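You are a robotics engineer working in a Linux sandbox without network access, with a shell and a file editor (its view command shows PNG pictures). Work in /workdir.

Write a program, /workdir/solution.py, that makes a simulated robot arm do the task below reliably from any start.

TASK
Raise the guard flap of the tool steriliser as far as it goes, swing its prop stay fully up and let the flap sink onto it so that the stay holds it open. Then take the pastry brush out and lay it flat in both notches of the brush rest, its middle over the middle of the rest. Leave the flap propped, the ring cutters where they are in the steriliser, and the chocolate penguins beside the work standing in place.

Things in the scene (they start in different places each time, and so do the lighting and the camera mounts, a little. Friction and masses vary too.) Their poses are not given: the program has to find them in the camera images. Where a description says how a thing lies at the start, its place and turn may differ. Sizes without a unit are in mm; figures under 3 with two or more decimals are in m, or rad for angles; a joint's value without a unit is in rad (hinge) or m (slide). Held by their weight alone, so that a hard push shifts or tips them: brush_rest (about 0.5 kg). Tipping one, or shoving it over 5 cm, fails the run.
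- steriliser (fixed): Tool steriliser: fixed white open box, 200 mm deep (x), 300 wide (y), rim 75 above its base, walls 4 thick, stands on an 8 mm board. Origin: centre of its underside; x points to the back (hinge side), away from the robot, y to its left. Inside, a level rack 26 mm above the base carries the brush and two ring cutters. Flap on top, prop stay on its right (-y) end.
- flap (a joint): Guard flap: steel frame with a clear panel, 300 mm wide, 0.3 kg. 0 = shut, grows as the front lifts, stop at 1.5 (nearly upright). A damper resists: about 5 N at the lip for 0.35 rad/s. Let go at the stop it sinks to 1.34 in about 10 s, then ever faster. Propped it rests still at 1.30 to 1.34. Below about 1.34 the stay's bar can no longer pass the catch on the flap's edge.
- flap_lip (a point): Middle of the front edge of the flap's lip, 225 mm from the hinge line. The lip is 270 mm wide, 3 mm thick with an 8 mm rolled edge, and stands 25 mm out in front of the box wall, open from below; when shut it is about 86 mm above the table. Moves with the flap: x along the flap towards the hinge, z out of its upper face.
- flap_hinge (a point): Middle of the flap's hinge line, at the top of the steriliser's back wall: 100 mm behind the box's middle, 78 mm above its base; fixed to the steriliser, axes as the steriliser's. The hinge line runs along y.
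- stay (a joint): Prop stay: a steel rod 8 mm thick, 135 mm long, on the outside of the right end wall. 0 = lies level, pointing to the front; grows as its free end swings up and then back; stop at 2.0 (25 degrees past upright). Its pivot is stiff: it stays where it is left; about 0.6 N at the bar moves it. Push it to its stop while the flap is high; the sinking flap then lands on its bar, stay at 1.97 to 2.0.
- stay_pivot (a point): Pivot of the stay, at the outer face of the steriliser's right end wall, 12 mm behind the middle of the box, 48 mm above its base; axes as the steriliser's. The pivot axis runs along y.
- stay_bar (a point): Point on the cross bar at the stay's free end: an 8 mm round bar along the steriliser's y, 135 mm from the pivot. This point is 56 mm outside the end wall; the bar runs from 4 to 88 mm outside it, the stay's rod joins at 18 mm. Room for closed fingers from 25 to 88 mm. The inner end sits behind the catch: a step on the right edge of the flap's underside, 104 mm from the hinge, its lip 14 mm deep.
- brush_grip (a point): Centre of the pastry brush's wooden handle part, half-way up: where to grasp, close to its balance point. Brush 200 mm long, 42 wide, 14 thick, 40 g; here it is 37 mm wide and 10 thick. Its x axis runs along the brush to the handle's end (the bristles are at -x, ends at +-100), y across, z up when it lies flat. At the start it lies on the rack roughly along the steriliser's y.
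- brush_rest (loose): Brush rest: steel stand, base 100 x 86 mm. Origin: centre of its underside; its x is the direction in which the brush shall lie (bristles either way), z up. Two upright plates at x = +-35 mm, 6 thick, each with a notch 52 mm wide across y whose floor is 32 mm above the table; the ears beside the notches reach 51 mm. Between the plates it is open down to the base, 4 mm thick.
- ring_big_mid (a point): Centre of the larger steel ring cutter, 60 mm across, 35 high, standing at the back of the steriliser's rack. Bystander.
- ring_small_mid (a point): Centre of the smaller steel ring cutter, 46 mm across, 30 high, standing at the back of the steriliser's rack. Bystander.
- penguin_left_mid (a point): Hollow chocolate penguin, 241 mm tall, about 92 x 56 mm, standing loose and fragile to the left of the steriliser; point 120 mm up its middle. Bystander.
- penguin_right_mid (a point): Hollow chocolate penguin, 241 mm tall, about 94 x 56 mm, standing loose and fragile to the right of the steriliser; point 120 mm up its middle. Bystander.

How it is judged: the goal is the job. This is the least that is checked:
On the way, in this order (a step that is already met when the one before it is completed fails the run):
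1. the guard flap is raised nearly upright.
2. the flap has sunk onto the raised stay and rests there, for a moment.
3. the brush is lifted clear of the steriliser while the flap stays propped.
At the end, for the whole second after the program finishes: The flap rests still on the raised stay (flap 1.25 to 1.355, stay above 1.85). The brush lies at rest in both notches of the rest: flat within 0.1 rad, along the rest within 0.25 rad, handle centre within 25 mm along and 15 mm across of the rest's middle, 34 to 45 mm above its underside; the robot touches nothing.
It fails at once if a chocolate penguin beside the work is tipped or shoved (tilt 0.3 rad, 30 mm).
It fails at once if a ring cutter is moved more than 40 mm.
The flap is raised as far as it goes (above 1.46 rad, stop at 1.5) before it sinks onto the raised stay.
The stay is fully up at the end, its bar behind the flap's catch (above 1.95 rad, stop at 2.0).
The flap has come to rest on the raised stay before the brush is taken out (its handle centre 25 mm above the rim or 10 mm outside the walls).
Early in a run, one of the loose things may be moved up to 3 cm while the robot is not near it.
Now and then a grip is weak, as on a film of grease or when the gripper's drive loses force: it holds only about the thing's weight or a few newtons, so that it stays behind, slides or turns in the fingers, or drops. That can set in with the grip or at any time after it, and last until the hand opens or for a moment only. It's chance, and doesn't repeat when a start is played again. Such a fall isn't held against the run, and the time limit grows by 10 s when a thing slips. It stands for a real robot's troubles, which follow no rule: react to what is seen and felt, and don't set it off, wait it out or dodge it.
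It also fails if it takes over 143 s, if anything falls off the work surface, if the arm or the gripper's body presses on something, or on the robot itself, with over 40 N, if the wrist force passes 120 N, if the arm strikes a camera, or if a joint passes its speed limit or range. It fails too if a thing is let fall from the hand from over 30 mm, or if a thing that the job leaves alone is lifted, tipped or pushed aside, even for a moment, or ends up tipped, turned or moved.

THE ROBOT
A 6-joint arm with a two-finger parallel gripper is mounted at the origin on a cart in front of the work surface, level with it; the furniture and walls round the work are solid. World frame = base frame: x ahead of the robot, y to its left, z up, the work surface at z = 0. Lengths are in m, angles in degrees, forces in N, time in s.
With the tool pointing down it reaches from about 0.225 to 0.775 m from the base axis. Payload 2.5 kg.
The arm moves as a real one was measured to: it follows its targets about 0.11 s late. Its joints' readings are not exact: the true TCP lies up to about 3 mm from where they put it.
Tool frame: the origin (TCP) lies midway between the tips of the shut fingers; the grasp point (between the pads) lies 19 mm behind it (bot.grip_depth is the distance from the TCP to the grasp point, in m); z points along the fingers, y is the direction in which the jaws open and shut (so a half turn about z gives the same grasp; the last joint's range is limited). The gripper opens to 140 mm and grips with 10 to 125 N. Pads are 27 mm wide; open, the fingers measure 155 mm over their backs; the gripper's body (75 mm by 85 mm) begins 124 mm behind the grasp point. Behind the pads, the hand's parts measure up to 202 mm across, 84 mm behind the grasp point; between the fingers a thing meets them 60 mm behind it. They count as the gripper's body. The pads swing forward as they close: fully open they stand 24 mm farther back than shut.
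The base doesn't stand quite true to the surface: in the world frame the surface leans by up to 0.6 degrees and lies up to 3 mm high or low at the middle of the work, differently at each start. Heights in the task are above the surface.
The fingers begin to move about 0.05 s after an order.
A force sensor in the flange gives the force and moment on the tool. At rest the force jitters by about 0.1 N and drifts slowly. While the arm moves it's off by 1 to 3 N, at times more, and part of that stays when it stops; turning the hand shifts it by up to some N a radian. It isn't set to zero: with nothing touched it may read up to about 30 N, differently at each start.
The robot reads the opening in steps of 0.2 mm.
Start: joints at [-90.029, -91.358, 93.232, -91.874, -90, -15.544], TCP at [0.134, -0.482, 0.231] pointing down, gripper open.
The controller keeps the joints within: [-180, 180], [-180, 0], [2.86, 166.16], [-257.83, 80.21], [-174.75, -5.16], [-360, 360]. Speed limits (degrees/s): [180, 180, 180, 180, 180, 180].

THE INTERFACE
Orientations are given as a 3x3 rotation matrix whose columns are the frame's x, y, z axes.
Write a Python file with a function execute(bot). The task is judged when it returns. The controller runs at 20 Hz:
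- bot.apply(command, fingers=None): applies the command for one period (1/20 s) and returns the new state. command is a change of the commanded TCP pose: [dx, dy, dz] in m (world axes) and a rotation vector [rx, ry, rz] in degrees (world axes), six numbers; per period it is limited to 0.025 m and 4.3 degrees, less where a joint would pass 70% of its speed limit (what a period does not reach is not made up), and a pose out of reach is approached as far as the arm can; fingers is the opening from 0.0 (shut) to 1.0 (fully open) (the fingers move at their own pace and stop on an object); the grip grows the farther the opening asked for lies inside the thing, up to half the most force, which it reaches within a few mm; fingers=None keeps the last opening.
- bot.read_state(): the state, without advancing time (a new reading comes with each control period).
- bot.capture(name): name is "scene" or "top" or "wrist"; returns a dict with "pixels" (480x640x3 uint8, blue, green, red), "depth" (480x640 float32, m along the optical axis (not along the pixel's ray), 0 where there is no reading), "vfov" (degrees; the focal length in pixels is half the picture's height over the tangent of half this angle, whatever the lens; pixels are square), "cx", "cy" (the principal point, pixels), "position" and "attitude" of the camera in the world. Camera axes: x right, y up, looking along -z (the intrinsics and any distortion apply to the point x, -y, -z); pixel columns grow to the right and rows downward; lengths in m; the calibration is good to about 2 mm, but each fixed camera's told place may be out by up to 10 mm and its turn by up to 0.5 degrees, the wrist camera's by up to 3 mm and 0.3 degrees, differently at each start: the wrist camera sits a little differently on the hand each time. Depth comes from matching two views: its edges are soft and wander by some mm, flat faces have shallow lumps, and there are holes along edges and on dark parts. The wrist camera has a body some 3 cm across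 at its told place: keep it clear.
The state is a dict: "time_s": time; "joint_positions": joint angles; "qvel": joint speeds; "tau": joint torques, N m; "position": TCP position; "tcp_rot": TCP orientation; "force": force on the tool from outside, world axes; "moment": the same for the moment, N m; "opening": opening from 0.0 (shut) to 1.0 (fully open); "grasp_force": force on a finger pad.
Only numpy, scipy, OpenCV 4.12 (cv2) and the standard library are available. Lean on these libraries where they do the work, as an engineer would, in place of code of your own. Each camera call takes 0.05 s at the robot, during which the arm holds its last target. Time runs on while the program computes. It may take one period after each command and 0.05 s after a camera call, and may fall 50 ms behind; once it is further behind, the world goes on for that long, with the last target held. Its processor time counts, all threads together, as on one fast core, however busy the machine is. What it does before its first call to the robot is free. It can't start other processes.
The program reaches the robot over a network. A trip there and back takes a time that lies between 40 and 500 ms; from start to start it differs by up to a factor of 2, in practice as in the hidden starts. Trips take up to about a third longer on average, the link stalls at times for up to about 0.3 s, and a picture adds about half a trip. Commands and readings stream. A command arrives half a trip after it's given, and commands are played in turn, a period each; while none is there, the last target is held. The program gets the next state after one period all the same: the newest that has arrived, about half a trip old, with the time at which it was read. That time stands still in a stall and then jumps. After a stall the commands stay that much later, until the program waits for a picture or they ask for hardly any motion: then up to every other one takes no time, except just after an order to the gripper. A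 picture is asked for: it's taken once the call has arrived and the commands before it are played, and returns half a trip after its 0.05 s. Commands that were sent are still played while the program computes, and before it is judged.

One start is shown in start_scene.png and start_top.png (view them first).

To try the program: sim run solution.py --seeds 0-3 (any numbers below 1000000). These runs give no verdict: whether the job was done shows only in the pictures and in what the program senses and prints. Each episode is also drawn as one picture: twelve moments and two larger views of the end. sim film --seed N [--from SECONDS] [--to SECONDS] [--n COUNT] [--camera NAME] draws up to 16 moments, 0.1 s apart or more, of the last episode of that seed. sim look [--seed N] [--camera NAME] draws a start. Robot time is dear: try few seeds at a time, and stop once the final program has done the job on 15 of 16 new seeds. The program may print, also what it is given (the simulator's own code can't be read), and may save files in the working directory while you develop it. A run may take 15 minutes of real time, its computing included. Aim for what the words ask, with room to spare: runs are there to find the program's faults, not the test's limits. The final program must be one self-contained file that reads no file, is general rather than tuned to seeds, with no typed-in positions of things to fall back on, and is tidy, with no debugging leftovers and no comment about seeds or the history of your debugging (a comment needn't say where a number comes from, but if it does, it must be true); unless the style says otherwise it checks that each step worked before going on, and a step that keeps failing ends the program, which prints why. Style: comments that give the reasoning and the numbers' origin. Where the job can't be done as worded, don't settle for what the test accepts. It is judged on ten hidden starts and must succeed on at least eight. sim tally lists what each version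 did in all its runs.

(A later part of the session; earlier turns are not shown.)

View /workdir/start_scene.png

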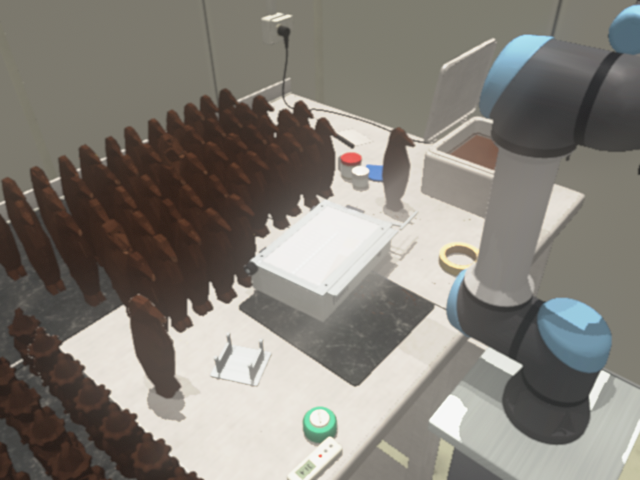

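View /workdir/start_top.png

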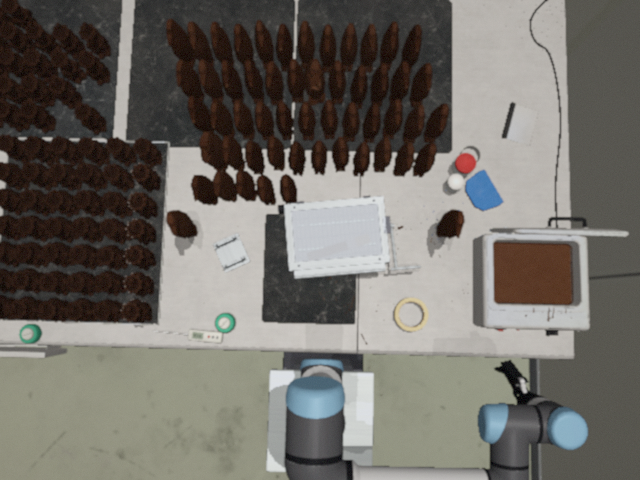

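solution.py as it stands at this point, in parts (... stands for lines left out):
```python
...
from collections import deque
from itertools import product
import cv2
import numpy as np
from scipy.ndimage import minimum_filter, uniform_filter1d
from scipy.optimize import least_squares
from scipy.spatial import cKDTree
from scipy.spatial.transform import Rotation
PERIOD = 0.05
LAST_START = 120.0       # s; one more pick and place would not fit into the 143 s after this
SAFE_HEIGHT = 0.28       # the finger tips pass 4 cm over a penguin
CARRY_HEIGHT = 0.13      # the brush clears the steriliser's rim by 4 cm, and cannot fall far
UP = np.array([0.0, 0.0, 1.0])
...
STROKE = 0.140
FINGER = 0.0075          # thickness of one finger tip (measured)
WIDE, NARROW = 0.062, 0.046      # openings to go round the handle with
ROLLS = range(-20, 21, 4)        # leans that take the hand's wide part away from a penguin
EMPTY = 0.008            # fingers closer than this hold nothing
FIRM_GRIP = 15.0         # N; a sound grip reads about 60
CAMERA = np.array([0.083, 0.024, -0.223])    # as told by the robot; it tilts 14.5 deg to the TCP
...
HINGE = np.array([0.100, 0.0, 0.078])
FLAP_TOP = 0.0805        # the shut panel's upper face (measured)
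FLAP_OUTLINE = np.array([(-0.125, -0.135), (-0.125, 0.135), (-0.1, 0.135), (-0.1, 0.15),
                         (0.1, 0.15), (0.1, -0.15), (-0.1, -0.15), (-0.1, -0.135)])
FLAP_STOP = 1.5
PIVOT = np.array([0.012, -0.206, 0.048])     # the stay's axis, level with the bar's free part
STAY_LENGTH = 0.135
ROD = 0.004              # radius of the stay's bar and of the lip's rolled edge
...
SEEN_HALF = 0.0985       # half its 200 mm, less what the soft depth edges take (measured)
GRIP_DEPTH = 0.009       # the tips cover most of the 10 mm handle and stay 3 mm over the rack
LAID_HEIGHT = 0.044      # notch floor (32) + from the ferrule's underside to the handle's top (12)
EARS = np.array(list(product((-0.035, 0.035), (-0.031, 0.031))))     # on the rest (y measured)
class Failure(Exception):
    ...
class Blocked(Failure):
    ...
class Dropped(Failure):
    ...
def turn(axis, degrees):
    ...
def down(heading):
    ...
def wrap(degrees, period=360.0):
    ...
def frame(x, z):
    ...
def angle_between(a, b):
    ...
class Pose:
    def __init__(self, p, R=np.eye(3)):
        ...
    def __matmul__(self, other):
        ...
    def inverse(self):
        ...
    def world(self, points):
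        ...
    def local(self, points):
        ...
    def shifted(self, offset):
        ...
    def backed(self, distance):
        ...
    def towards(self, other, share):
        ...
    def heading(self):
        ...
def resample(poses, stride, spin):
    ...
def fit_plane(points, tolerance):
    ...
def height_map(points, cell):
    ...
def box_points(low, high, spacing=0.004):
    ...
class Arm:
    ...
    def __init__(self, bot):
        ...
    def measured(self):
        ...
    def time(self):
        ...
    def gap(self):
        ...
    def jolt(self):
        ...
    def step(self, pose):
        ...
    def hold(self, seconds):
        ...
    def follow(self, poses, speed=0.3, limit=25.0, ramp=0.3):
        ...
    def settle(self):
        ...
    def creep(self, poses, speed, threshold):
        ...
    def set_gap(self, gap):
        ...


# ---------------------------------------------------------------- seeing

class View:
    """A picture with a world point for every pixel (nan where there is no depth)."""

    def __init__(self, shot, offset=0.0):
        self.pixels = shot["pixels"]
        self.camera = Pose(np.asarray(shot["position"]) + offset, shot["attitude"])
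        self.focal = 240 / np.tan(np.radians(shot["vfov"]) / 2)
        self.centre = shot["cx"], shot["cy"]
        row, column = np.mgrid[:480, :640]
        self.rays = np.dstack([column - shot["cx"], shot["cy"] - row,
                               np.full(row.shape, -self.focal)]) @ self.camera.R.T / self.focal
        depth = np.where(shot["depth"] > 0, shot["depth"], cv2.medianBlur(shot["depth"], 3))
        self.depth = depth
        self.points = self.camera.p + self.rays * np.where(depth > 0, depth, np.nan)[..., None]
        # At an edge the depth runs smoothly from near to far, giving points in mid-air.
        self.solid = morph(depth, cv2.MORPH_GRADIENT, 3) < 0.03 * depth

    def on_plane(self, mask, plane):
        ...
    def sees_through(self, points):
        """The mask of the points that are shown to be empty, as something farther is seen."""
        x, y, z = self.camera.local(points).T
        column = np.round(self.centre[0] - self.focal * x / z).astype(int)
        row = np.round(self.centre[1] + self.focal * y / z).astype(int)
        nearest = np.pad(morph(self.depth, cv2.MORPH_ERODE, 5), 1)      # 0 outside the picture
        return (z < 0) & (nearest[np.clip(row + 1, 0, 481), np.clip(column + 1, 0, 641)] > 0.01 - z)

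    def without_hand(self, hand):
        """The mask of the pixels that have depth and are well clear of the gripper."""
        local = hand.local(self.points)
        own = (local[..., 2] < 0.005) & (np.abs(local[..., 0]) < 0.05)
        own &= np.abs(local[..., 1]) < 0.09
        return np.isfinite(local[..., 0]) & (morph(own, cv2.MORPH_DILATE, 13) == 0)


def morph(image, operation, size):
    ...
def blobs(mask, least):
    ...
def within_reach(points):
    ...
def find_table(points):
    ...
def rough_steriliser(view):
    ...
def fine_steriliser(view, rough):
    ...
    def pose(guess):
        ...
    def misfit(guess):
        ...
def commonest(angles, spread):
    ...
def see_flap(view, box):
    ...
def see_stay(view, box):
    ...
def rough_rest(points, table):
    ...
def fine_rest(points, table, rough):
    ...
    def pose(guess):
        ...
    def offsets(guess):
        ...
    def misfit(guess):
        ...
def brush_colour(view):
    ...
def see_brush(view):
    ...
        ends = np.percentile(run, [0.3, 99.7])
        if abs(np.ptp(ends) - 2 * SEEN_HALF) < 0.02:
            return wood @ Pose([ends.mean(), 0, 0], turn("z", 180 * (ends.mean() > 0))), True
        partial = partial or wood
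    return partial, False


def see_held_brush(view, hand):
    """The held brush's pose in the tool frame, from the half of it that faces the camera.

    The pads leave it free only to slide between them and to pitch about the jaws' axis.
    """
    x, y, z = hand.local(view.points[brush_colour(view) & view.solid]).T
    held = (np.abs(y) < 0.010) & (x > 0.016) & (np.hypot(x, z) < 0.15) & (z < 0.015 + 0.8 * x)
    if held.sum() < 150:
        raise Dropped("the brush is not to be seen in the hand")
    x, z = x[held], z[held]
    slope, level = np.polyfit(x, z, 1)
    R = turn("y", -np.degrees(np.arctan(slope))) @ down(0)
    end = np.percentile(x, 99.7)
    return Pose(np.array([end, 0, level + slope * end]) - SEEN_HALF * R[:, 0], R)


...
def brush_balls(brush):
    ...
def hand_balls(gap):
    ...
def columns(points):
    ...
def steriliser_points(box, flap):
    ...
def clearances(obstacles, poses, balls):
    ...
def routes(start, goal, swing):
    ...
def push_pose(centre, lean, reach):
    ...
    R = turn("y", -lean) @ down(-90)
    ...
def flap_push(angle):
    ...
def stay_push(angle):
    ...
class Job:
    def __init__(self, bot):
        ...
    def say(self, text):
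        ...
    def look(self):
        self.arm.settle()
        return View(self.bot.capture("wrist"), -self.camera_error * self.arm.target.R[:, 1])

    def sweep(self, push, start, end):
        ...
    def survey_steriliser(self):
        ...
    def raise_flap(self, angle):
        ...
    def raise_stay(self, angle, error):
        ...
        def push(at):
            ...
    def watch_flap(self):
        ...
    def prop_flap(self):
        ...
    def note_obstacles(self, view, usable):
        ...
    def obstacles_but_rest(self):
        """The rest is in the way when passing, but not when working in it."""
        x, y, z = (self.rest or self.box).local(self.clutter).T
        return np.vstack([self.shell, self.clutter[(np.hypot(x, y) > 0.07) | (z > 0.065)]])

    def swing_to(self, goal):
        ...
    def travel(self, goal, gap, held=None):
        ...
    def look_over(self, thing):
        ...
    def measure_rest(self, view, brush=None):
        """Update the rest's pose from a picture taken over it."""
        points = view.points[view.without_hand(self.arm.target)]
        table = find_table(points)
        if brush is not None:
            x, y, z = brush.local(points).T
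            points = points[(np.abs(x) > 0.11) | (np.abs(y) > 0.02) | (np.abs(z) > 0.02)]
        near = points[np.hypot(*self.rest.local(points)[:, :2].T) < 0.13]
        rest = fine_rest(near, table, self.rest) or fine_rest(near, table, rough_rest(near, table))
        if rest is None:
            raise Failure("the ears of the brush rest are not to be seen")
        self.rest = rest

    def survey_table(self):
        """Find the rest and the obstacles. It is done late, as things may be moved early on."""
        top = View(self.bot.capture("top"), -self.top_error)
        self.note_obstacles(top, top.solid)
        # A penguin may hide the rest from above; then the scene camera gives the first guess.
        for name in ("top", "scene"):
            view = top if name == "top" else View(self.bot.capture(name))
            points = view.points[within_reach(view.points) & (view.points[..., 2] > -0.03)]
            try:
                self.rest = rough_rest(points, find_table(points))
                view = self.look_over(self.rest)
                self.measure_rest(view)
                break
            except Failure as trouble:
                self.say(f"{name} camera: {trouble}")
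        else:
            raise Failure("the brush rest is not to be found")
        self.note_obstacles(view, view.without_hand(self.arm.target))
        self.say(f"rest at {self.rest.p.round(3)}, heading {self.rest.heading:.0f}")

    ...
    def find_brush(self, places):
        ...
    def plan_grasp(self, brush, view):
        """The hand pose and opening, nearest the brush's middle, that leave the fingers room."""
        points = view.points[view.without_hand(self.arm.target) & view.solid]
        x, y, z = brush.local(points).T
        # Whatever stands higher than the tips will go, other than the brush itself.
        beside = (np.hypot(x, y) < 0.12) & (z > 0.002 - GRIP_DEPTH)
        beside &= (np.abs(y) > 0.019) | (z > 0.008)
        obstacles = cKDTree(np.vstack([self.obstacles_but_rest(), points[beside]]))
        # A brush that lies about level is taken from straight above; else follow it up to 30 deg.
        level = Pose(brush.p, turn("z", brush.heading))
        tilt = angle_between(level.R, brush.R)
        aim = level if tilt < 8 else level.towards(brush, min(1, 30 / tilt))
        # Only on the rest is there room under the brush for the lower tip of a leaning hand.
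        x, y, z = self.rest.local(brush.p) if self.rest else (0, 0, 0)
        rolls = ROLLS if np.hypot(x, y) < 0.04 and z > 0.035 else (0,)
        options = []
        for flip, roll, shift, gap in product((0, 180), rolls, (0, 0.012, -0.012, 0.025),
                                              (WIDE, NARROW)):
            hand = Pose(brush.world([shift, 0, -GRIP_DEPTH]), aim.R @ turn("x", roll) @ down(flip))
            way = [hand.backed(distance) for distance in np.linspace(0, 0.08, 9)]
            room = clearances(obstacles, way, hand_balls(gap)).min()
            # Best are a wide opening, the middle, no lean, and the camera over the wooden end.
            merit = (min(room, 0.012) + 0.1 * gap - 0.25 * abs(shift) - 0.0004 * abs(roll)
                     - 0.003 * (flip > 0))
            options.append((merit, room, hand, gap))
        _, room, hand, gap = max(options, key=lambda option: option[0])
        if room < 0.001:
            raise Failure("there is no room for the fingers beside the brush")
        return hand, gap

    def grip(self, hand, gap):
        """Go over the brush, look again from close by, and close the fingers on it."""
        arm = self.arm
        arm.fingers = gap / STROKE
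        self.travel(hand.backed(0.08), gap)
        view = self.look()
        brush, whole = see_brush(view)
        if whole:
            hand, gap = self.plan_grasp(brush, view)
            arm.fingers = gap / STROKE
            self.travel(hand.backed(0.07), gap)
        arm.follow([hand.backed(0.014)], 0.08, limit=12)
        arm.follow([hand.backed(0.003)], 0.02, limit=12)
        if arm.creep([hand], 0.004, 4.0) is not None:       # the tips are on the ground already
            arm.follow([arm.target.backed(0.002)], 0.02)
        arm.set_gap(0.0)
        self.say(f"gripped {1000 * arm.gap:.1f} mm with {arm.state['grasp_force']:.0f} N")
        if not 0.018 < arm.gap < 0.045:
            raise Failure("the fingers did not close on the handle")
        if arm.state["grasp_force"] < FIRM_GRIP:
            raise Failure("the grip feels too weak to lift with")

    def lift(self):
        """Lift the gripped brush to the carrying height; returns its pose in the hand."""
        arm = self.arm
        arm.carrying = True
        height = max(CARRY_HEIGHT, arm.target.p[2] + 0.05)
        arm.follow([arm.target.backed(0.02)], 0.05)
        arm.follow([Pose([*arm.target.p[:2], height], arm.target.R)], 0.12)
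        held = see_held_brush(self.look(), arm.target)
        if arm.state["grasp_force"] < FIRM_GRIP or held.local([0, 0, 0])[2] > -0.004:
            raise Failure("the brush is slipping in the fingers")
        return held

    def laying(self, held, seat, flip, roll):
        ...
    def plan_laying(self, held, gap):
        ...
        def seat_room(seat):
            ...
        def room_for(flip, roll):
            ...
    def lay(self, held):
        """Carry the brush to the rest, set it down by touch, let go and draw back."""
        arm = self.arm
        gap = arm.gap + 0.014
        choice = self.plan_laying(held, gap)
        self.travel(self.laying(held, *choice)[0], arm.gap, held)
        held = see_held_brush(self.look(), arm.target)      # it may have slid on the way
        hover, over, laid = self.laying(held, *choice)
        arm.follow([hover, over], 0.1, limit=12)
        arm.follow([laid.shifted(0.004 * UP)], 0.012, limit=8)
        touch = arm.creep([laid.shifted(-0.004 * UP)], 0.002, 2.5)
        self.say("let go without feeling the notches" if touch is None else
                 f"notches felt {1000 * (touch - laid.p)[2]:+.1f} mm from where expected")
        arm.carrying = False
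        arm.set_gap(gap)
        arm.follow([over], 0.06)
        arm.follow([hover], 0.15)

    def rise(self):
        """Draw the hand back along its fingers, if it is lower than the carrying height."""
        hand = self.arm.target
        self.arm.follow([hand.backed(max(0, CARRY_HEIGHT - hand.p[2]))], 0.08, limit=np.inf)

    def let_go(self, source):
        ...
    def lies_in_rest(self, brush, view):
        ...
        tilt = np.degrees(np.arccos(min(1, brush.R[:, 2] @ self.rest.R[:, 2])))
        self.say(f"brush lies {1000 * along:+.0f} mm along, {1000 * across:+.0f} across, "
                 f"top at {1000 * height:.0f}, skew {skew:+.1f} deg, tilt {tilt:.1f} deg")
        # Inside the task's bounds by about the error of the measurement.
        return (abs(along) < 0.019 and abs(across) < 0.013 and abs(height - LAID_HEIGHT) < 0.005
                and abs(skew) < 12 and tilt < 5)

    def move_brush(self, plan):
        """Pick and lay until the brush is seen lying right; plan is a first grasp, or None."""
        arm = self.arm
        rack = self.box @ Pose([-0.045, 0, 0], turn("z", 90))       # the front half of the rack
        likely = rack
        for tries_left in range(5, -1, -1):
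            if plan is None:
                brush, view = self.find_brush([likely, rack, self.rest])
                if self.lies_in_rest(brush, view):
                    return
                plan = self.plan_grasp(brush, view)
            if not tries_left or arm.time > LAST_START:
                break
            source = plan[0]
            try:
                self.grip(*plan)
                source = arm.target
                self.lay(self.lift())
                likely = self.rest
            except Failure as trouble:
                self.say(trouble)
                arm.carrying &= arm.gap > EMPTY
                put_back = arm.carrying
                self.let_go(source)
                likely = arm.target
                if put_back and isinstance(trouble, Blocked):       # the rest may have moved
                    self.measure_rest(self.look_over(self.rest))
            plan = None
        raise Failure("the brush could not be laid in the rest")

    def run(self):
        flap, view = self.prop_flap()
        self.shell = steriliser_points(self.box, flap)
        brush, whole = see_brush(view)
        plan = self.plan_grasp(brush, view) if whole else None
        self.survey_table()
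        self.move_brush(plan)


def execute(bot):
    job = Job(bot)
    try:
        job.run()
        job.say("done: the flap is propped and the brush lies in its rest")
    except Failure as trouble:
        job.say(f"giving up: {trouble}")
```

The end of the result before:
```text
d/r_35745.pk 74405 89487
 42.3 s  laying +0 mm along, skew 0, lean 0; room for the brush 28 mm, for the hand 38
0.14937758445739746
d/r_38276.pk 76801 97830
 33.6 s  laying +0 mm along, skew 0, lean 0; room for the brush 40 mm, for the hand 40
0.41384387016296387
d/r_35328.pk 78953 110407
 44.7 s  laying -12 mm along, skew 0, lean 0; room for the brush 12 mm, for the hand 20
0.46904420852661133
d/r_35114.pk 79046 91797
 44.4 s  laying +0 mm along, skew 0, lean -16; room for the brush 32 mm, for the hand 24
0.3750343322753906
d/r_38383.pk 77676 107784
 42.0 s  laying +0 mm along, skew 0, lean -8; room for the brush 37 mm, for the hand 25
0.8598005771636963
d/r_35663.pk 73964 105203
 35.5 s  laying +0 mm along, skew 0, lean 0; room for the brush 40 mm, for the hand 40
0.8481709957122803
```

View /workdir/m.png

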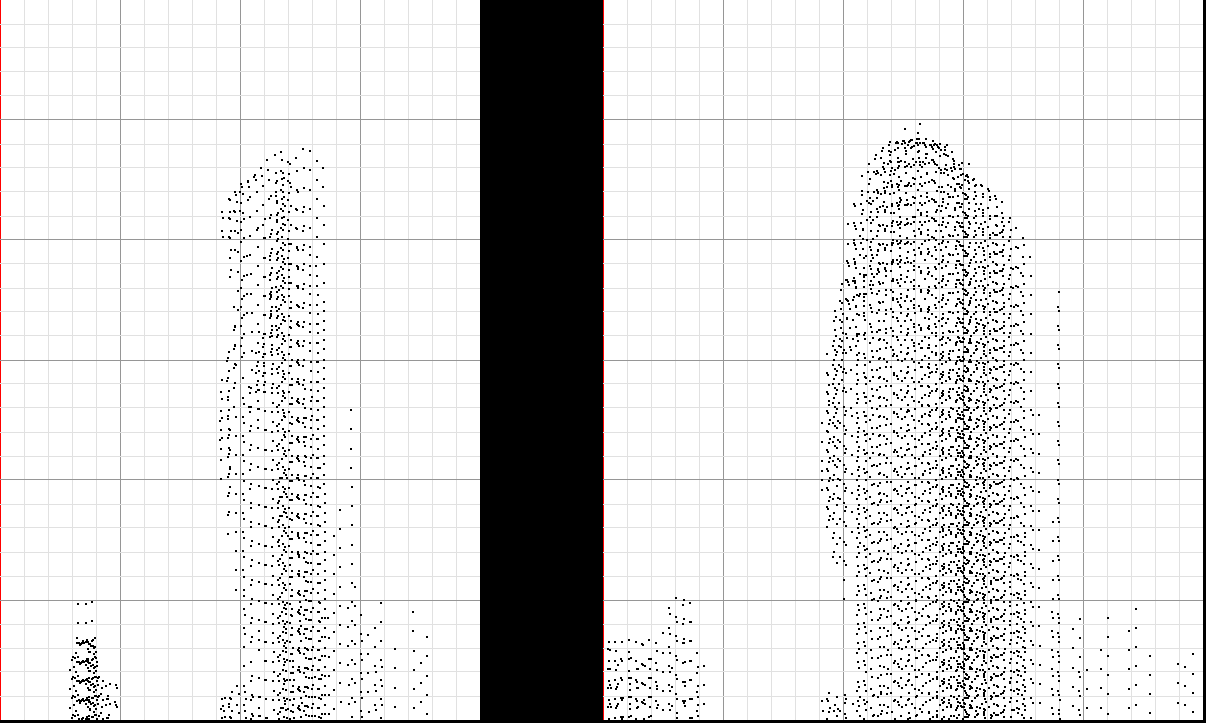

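```bash
cd /workdir; cat > ed.py <<'E'
s=open('solution.py').read()
def rep(a,b,n=1):
    global s
    assert s.count(a)==n,a
    s=s.replace(a,b)
def between(a,b,new):
    global s
    i=s.index(a);j=s.index(b,i)
    s=s[:i]+new+s[j:]
rep("""offset=0.0):
""","""offset=0.0, hand=None):
        self.hand = hand            # the hand's pose, for a wrist picture
""")
rep("def without_hand(self, hand):","def without_hand(self):")
rep("local = hand.local(self.points)","local = self.hand.local(self.points)")
rep("without_hand(self.arm.target)","without_hand()",3)
rep("def see_held_brush(view, hand):","def see_held_brush(view):")
rep("x, y, z = hand.local(view.points[brush","x, y, z = view.hand.local(view.points[brush")
rep("see_held_brush(self.look(), arm.target)","see_held_brush(self.look())",2)
rep("""        return View(self.bot.capture("wrist"), -self.camera_error * self.arm.target.R[:, 1])""",
"""        hand = self.arm.target
        return View(self.bot.capture("wrist"), -self.camera_error * hand.R[:, 1], hand)""")
rep("(self.rest or self.box).local","self.rest.local")
rep(" if self.rest else (0, 0, 0)","")
between("    def move_brush","            try:\n                self.grip",'''    def move_brush(self, view):
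        """Pick and lay until the brush is seen lying right; view shows the open steriliser."""
        arm = self.arm
        rack = self.box @ Pose([-0.045, 0, 0], turn("z", 90))       # the front half of the rack
        brush, whole = see_brush(view)
        if not whole:
            brush, view = self.find_brush([rack])
        for _ in range(5):
            if arm.time > LAST_START:
                break
            source, gap = self.plan_grasp(brush, view)
''')
rep("self.grip(*plan)","self.grip(source, gap)")
rep("""            plan = None
""","""            brush, view = self.find_brush([likely, rack, self.rest])
            if self.lies_in_rest(brush, view):
                return
""")
between("        brush, whole = see_brush(view)\n        plan =","\n\ndef execute","""        self.survey_table()
        self.move_brush(view)
""")
open('solution.py','w').write(s)
E
python3 ed.py; awk 'length>100{print FILENAME":"FNR}' solution.py; sed -n '/^class Job/,$p' solution.py; sim run solution.py --seeds 8
```

```text
class Job:
    def __init__(self, bot):
        self.bot = bot
        self.arm = Arm(bot)
        self.camera_error = 0.0     # of the wrist camera, along the jaws' axis
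        self.top_error = None       # of the top camera, in the world
        self.box = None
        self.rest = None
        self.shell = None           # points on the open steriliser
        self.clutter = np.empty((0, 3))     # points on everything else
        self.obstacles = None       # both, as a search tree

    def say(self, text):
        print(f"{self.arm.time:5.1f} s  {text}")

    def look(self):
        self.arm.settle()
        hand = self.arm.target
        return View(self.bot.capture("wrist"), -self.camera_error * hand.R[:, 1], hand)

    def sweep(self, push, start, end):
        return [self.box @ push(angle) for angle in np.linspace(start, end, 30)]

    # ---- flap and stay

    def survey_steriliser(self):
        """Find the steriliser, roughly from above, then closely; returns the stay's angle."""
        arm = self.arm
        rough = rough_steriliser(View(self.bot.capture("top")))
        # The camera looks straight down, the hand turned as for pushing so that errors cancel.
        R = turn("x", -14.5) @ down(-90)
        over = rough @ Pose(np.array([-0.03, -0.03, 0.47]) - R @ CAMERA, R)
        # Rise first, then swing round the base, in front of everything that stands on the table.
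        risen = arm.target.shifted(0.08 * UP)
        halfway = (risen.p + over.p)[:2]
        arm.fingers = 0.0
        arm.follow([risen, Pose([*halfway * 0.43 / np.linalg.norm(halfway), 0.32], risen.R), over])
        view = self.look()
        # The shut tips lie at y = 0, so where they show is the camera's sideways error.
        x, y, z = arm.target.local(view.points.reshape(-1, 3)).T
        tips = (x > 0.006) & (x < 0.02) & (np.abs(y) < 0.02) & (z > -0.03) & (z < -0.01)
        if tips.sum() > 50:
            self.camera_error = np.percentile(y[tips], [2, 98]).mean()
            view = self.look()
        self.box = fine_steriliser(view, rough)
        self.top_error = rough.p - self.box.p
        return see_stay(view, self.box)

    def raise_flap(self, angle):
        """Lift the flap from an angle to its stop; returns how far off the stop was along x."""
        arm = self.arm
        under = self.box @ flap_push(angle - 0.05)      # 11 mm below the lip, along its arc
        before = under.backed(0.05)
        arm.follow([before.shifted(0.06 * UP), before])
        arm.follow([under], 0.08)
        # 0.07 m/s is the 0.35 rad/s at which the damper takes 5 N.
        arm.follow(self.sweep(flap_push, angle - 0.05, 1.465), 0.07, limit=35)
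        arm.hold(0.4)
        stop = arm.creep(self.sweep(flap_push, 1.465, 1.56), 0.003, 4.0)
        if stop is None:
            raise Failure("the flap's stop was not felt")
        error = (self.box.local(stop) - flap_push(FLAP_STOP).p)[0]
        self.say(f"flap at its stop, felt {1000 * error:+.1f} mm from where it was expected")
        return error

    def raise_stay(self, angle, error):
        """Swing the stay to its stop, in about 6 of the 10 s that the sinking flap allows."""
        arm = self.arm

        def push(at):
            # The flap's stop tells where the stay's is, so the slow search can be short.
            return stay_push(at).shifted([error * np.clip(at - 0.9, 0, 1), 0, 0])

        under = push(angle - 0.09)                      # 12 mm below the bar, along its arc
        before = under.backed(0.04)
        above = Pose([before.p[0] - 0.005, PIVOT[1], max(0.16, before.p[2] + 0.02)], before.R)
        off_flap = arm.target.shifted(self.box.R @ [-0.06, -0.02, 0])
        arm.follow([off_flap, self.box @ above, self.box @ before], 0.35, limit=np.inf)
        arm.follow([self.box @ under], 0.12, ramp=0.2)
        arm.follow(self.sweep(push, angle - 0.09, 1.94), 0.16, limit=35)
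        stop = arm.creep(self.sweep(push, 1.94, 2.07), 0.0045, 4.5)
        if stop is None:
            raise Failure("the stay's stop was not felt")
        error = (self.box.local(stop) - push(2.0).p)[0]
        self.say(f"stay at its stop, felt {1000 * error:+.1f} mm from where it was expected")

    def watch_flap(self):
        """Draw back out of the flap's swing and watch until it stands still.

        Returns the angles of flap and stay, and the last picture.
        """
        arm = self.arm
        away = arm.target.shifted(self.box.R @ [-0.04, 0, 0])
        post = self.box @ Pose([-0.13, -0.06, 0.24], turn("y", -30) @ down(0))
        arm.follow([away, Pose([*away.p[:2], post.p[2]], away.R), post], 0.25, limit=np.inf)
        last = np.inf
        for _ in range(35):
            view = self.look()
            flap, offset, bearing = see_flap(view, self.box)
            # Even on the bar it may slide on into the catch, at about 0.002 rad/s (measured).
            if abs(bearing - last) < 0.001:
                box = self.box @ Pose([offset * (flap > 1), 0, 0])
                return flap, see_stay(view, box), view
            last = bearing
            arm.hold(0.7)
        raise Failure("the flap does not come to rest")

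    def prop_flap(self):
        """Returns the propped flap's angle and a picture of the open steriliser."""
        flap, stay = 0.0, self.survey_steriliser()
        for _ in range(3):
            stops_felt = False
            try:
                self.raise_stay(stay, self.raise_flap(flap))
                stops_felt = True
            except Failure as trouble:
                self.say(trouble)
                self.arm.follow([self.arm.target.backed(0.04)], 0.1, limit=np.inf)
            flap, stay, view = self.watch_flap()
            self.say(f"flap rests at {flap:.3f}, stay at {stay:.3f}")
            # Propped is 1.30 to 1.34 and 1.97 to 2.0; the rest is room for the camera's error.
            if stops_felt and 1.27 < flap < 1.36 and stay > 1.935:
                return flap, view
        raise Failure("the flap could not be propped")

    # ---- getting about

    def note_obstacles(self, view, usable):
        """Add what stands on the table in a picture, and forget what it shows to be empty."""
        points = view.points[usable]
        height = find_table(points).local(points)[:, 2]
        x, y, _ = self.box.local(points).T
        keep = within_reach(points) & (height > 0.02)
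        keep &= (np.abs(x) > 0.115) | (np.abs(y) > 0.165)       # the steriliser is known exactly
        # Only the robot is higher than the penguins, and only its finger tips are lower.
        keep &= (height < 0.26) & (np.linalg.norm(points - self.arm.target.p, axis=1) > 0.05)
        self.clutter = np.vstack([self.clutter, columns(points[keep])])
        self.clutter = self.clutter[~view.sees_through(self.clutter)]
        self.obstacles = cKDTree(np.vstack([self.shell, self.clutter]))

    def obstacles_but_rest(self):
        """The rest is in the way when passing, but not when working in it."""
        x, y, z = self.rest.local(self.clutter).T
        return np.vstack([self.shell, self.clutter[(np.hypot(x, y) > 0.07) | (z > 0.065)]])

    def swing_to(self, goal):
        """The turn to a pose's heading: the short way, unless that winds up the last joint."""
        swing = wrap(goal.heading - self.arm.target.heading)
        joint = self.arm.state["joint_positions"][5] - swing
        return swing + 360 * np.sign(joint) * (abs(joint) > 260)

    def travel(self, goal, gap, held=None):
        """Go by the shortest route that leaves room round the hand; with the brush, stay low."""
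        balls = hand_balls(gap)
        if held is not None:
            balls = np.vstack([balls, brush_balls(held)])
        best = (np.inf, None)
        for route, rise in routes(self.arm.target, goal, self.swing_to(goal)):
            cost = sum(np.linalg.norm(b.p - a.p) for a, b in zip(route, route[1:]))
            cost += 3 * rise * (held is not None)
            if cost < best[0]:
                room = clearances(self.obstacles, resample(route, 0.015, 8), balls)
                cost += 200 * np.sum(np.maximum(0.035 - room, 0) ** 2)
                if room.min() > 0.003 and cost < best[0]:
                    best = (cost, route)
        if best[1] is None:
            raise Failure("there is no free way for the hand")
        self.arm.follow(best[1][1:], 0.3 if held is None else 0.2)

    def look_over(self, thing):
        """A picture from above the penguins, along the thing, with all of it clear of the hand."""
        outward = np.degrees(np.arctan2(thing.p[1], thing.p[0]))
        R = down(outward + wrap(thing.heading - outward, 180))
        self.arm.fingers = NARROW / STROKE
        self.travel(Pose(np.r_[thing.p[:2], SAFE_HEIGHT] - 0.06 * R[:, 0], R), NARROW)
        return self.look()

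    def measure_rest(self, view, brush=None):
        """Update the rest's pose from a picture taken over it."""
        points = view.points[view.without_hand()]
        table = find_table(points)
        if brush is not None:
            x, y, z = brush.local(points).T
            points = points[(np.abs(x) > 0.11) | (np.abs(y) > 0.02) | (np.abs(z) > 0.02)]
        near = points[np.hypot(*self.rest.local(points)[:, :2].T) < 0.13]
        rest = fine_rest(near, table, self.rest) or fine_rest(near, table, rough_rest(near, table))
        if rest is None:
            raise Failure("the ears of the brush rest are not to be seen")
        self.rest = rest

    def survey_table(self):
        """Find the rest and the obstacles. It is done late, as things may be moved early on."""
        top = View(self.bot.capture("top"), -self.top_error)
        self.note_obstacles(top, top.solid)
        # A penguin may hide the rest from above; then the scene camera gives the first guess.
        for name in ("top", "scene"):
            view = top if name == "top" else View(self.bot.capture(name))
            points = view.points[within_reach(view.points) & (view.points[..., 2] > -0.03)]
            try:
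                self.rest = rough_rest(points, find_table(points))
                view = self.look_over(self.rest)
                self.measure_rest(view)
                break
            except Failure as trouble:
                self.say(f"{name} camera: {trouble}")
        else:
            raise Failure("the brush rest is not to be found")
        self.note_obstacles(view, view.without_hand())
        self.say(f"rest at {self.rest.p.round(3)}, heading {self.rest.heading:.0f}")

    # ---- the brush

    def find_brush(self, places):
        """Look over the likely places in turn; returns the brush's pose and the picture."""
        for place in places:
            for _ in range(2):
                view = self.look_over(place)
                place, whole = see_brush(view)
                if whole:
                    return place, view
                if place is None:
                    break
        raise Failure("the brush is not to be found")

    def plan_grasp(self, brush, view):
        """The hand pose and opening, nearest the brush's middle, that leave the fingers room."""
        points = view.points[view.without_hand() & view.solid]
        x, y, z = brush.local(points).T
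        # Whatever stands higher than the tips will go, other than the brush itself.
        beside = (np.hypot(x, y) < 0.12) & (z > 0.002 - GRIP_DEPTH)
        beside &= (np.abs(y) > 0.019) | (z > 0.008)
        obstacles = cKDTree(np.vstack([self.obstacles_but_rest(), points[beside]]))
        # A brush that lies about level is taken from straight above; else follow it up to 30 deg.
        level = Pose(brush.p, turn("z", brush.heading))
        tilt = angle_between(level.R, brush.R)
        aim = level if tilt < 8 else level.towards(brush, min(1, 30 / tilt))
        # Only on the rest is there room under the brush for the lower tip of a leaning hand.
        x, y, z = self.rest.local(brush.p)
        rolls = ROLLS if np.hypot(x, y) < 0.04 and z > 0.035 else (0,)
        options = []
        for flip, roll, shift, gap in product((0, 180), rolls, (0, 0.012, -0.012, 0.025),
                                              (WIDE, NARROW)):
            hand = Pose(brush.world([shift, 0, -GRIP_DEPTH]), aim.R @ turn("x", roll) @ down(flip))
            way = [hand.backed(distance) for distance in np.linspace(0, 0.08, 9)]
            room = clearances(obstacles, way, hand_balls(gap)).min()
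            # Best are a wide opening, the middle, no lean, and the camera over the wooden end.
            merit = (min(room, 0.012) + 0.1 * gap - 0.25 * abs(shift) - 0.0004 * abs(roll)
                     - 0.003 * (flip > 0))
            options.append((merit, room, hand, gap))
        _, room, hand, gap = max(options, key=lambda option: option[0])
        if room < 0.001:
            raise Failure("there is no room for the fingers beside the brush")
        return hand, gap

    def grip(self, hand, gap):
        """Go over the brush, look again from close by, and close the fingers on it."""
        arm = self.arm
        arm.fingers = gap / STROKE
        self.travel(hand.backed(0.08), gap)
        view = self.look()
        brush, whole = see_brush(view)
        if whole:
            hand, gap = self.plan_grasp(brush, view)
            arm.fingers = gap / STROKE
            self.travel(hand.backed(0.07), gap)
        arm.follow([hand.backed(0.014)], 0.08, limit=12)
        arm.follow([hand.backed(0.003)], 0.02, limit=12)
        if arm.creep([hand], 0.004, 4.0) is not None:       # the tips are on the ground already
            arm.follow([arm.target.backed(0.002)], 0.02)
        arm.set_gap(0.0)
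        self.say(f"gripped {1000 * arm.gap:.1f} mm with {arm.state['grasp_force']:.0f} N")
        if not 0.018 < arm.gap < 0.045:
            raise Failure("the fingers did not close on the handle")
        if arm.state["grasp_force"] < FIRM_GRIP:
            raise Failure("the grip feels too weak to lift with")

    def lift(self):
        """Lift the gripped brush to the carrying height; returns its pose in the hand."""
        arm = self.arm
        arm.carrying = True
        height = max(CARRY_HEIGHT, arm.target.p[2] + 0.05)
        arm.follow([arm.target.backed(0.02)], 0.05)
        arm.follow([Pose([*arm.target.p[:2], height], arm.target.R)], 0.12)
        held = see_held_brush(self.look())
        if arm.state["grasp_force"] < FIRM_GRIP or held.local([0, 0, 0])[2] > -0.004:
            raise Failure("the brush is slipping in the fingers")
        return held

    def laying(self, held, seat, flip, roll):
        """The hand poses of the way into the notches: hovering, over the ears, and laid."""
        # Slips are made up for as far as the hand can lean and the pads fit between the plates.
        pitch = np.degrees(np.arctan2(held.R[2, 0], held.R[0, 0]))
        droop = pitch - np.clip(pitch, -30, 30)
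        lift = 0.015 * np.sin(np.radians(abs(roll))) + 0.1 * np.sin(np.radians(abs(droop)))
        brush = Pose([0, 0, lift], turn("z", flip) @ turn("x", roll) @ turn("y", droop))
        laid = seat @ brush @ held.inverse()
        laid = self.rest @ laid.shifted([np.clip(laid.p[0], -0.014, 0.014) - laid.p[0], 0, 0])
        over = laid.shifted(0.025 * UP)
        # A seat that is off the middle is come at from that side: penguins are widest higher up.
        return over.backed(0.06).shifted(self.rest.R[:, 0] * 2 * seat.p[0]), over, laid

    def plan_laying(self, held, gap):
        """Choose the brush's seat in the rest, its way round and the hand's lean.

        Without a penguin close by, that is the middle, straight, with the hand upright. The
        seats on offer use at most half of the room that the task and the notches leave.
        """
        obstacles = cKDTree(self.obstacles_but_rest())

        def seat_room(seat):
            way = resample(list(self.laying(held, seat, 0, 0)), 0.012, 10)
            return clearances(obstacles, way, brush_balls(held)).min()

        def room_for(flip, roll):
            hover, over, laid = self.laying(held, seat, flip, roll)
            way = resample([hover, over, laid], 0.012, 10)
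            way_out = resample([hover.backed(0.15), hover], 0.015, 10)
            return min(clearances(obstacles, way + way_out, hand_balls(gap)).min(),
                       clearances(obstacles, way, brush_balls(held)).min() + 0.01)

        seats = [Pose([along, 0, LAID_HEIGHT], turn("z", skew))
                 for along, skew in product(np.linspace(-0.012, 0.012, 5), (-6, 0, 6))]
        seat = max(seats, key=lambda seat: min(seat_room(seat), 0.012) - 0.3 * abs(seat.p[0])
                   - 0.0004 * abs(seat.heading))
        flip, roll = max(product((0, 180), ROLLS), key=lambda turns: (
            min(room_for(*turns), 0.022) - 0.0007 * abs(turns[1])
            - 1e-5 * abs(self.swing_to(self.laying(held, seat, *turns)[0]))))
        rooms = seat_room(seat), room_for(flip, roll)
        self.say(f"laying {1000 * seat.p[0]:+.0f} mm along, skew {seat.heading:.0f}, lean {roll}; "
                 f"room for the brush {1000 * rooms[0]:.0f} mm, for the hand {1000 * rooms[1]:.0f}")
        if min(rooms) < 0.002:
            raise Failure("there is no room at the rest")
        return seat, flip, roll

    def lay(self, held):
        """Carry the brush to the rest, set it down by touch, let go and draw back."""
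        arm = self.arm
        gap = arm.gap + 0.014
        choice = self.plan_laying(held, gap)
        self.travel(self.laying(held, *choice)[0], arm.gap, held)
        held = see_held_brush(self.look())      # it may have slid on the way
        hover, over, laid = self.laying(held, *choice)
        arm.follow([hover, over], 0.1, limit=12)
        arm.follow([laid.shifted(0.004 * UP)], 0.012, limit=8)
        touch = arm.creep([laid.shifted(-0.004 * UP)], 0.002, 2.5)
        self.say("let go without feeling the notches" if touch is None else
                 f"notches felt {1000 * (touch - laid.p)[2]:+.1f} mm from where expected")
        arm.carrying = False
        arm.set_gap(gap)
        arm.follow([over], 0.06)
        arm.follow([hover], 0.15)

    def rise(self):
        """Draw the hand back along its fingers, if it is lower than the carrying height."""
        hand = self.arm.target
        self.arm.follow([hand.backed(max(0, CARRY_HEIGHT - hand.p[2]))], 0.08, limit=np.inf)

    def let_go(self, source):
        """After trouble: put a brush that is still held back where it came from, and get clear."""
        arm = self.arm
        try:
            if arm.carrying:
                if np.linalg.norm(arm.target.p - source.p) > 0.025:
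                    self.rise()
                    self.travel(source.backed(0.08), arm.gap, Pose([0, 0, -GRIP_DEPTH], down(0)))
                    arm.follow([source.backed(0.01)], 0.05, limit=30)
                arm.creep([source], 0.004, 3.0)
        except Dropped as trouble:
            self.say(trouble)
        arm.carrying = False
        arm.set_gap(NARROW)
        self.rise()

    def lies_in_rest(self, brush, view):
        if np.linalg.norm(self.rest.local(brush.p)[:2]) > 0.05:
            return False
        try:
            self.measure_rest(view, brush)
        except Failure as trouble:
            self.say(f"{trouble}; going by its earlier place")
        along, across, height = self.rest.local(brush.p)
        skew = wrap(brush.heading - self.rest.heading, 180)
        tilt = np.degrees(np.arccos(min(1, brush.R[:, 2] @ self.rest.R[:, 2])))
        self.say(f"brush lies {1000 * along:+.0f} mm along, {1000 * across:+.0f} across, "
                 f"top at {1000 * height:.0f}, skew {skew:+.1f} deg, tilt {tilt:.1f} deg")
        # Inside the task's bounds by about the error of the measurement.
        return (abs(along) < 0.019 and abs(across) < 0.013 and abs(height - LAID_HEIGHT) < 0.005
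                and abs(skew) < 12 and tilt < 5)

    def move_brush(self, view):
        """Pick and lay until the brush is seen lying right; view shows the open steriliser."""
        arm = self.arm
        rack = self.box @ Pose([-0.045, 0, 0], turn("z", 90))       # the front half of the rack
        brush, whole = see_brush(view)
        if not whole:
            brush, view = self.find_brush([rack])
        for _ in range(5):
            if arm.time > LAST_START:
                break
            source, gap = self.plan_grasp(brush, view)
            try:
                self.grip(source, gap)
                source = arm.target
                self.lay(self.lift())
                likely = self.rest
            except Failure as trouble:
                self.say(trouble)
                arm.carrying &= arm.gap > EMPTY
                put_back = arm.carrying
                self.let_go(source)
                likely = arm.target
                if put_back and isinstance(trouble, Blocked):       # the rest may have moved
                    self.measure_rest(self.look_over(self.rest))
            brush, view = self.find_brush([likely, rack, self.rest])
            if self.lies_in_rest(brush, view):
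                return
        raise Failure("the brush could not be laid in the rest")

    def run(self):
        flap, view = self.prop_flap()
        self.shell = steriliser_points(self.box, flap)
        self.survey_table()
        self.move_brush(view)


def execute(bot):
    job = Job(bot)
    try:
        job.run()
        job.say("done: the flap is propped and the brush lies in its rest")
    except Failure as trouble:
        job.say(f"giving up: {trouble}")
seed 8: ran (72.73 s, 1.12 s of it while the program computed)
  peaks (forces smoothed over 0.04 s; joint_speed as a share of its limit): {'wrist_N': 26.08, 'joint_speed': 0.53}
  printed:
     16.2 s  flap at its stop, felt -1.4 mm from where it was expected
     22.4 s  stay at its stop, felt -0.9 mm from where it was expected
     39.0 s  flap rests at 1.296, stay at 1.963
     42.8 s  rest at [0.567 0.293 0.001], heading 48
     52.4 s  gripped 24.1 mm with 62 N
     55.0 s  laying -12 mm along, skew 0, lean 0; room for the brush 13 mm, for the hand 22
     66.6 s  notches felt -2.2 mm from where expected
     70.4 s  brush lies -12 mm along, +1 across, top at 42, skew -1.4 deg, tilt 0.8 deg
     70.4 s  done: the flap is propped and the brush lies in its rest
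seed 8 drawn, picture: /workdir/pics/film_16_8.png
1 run
```

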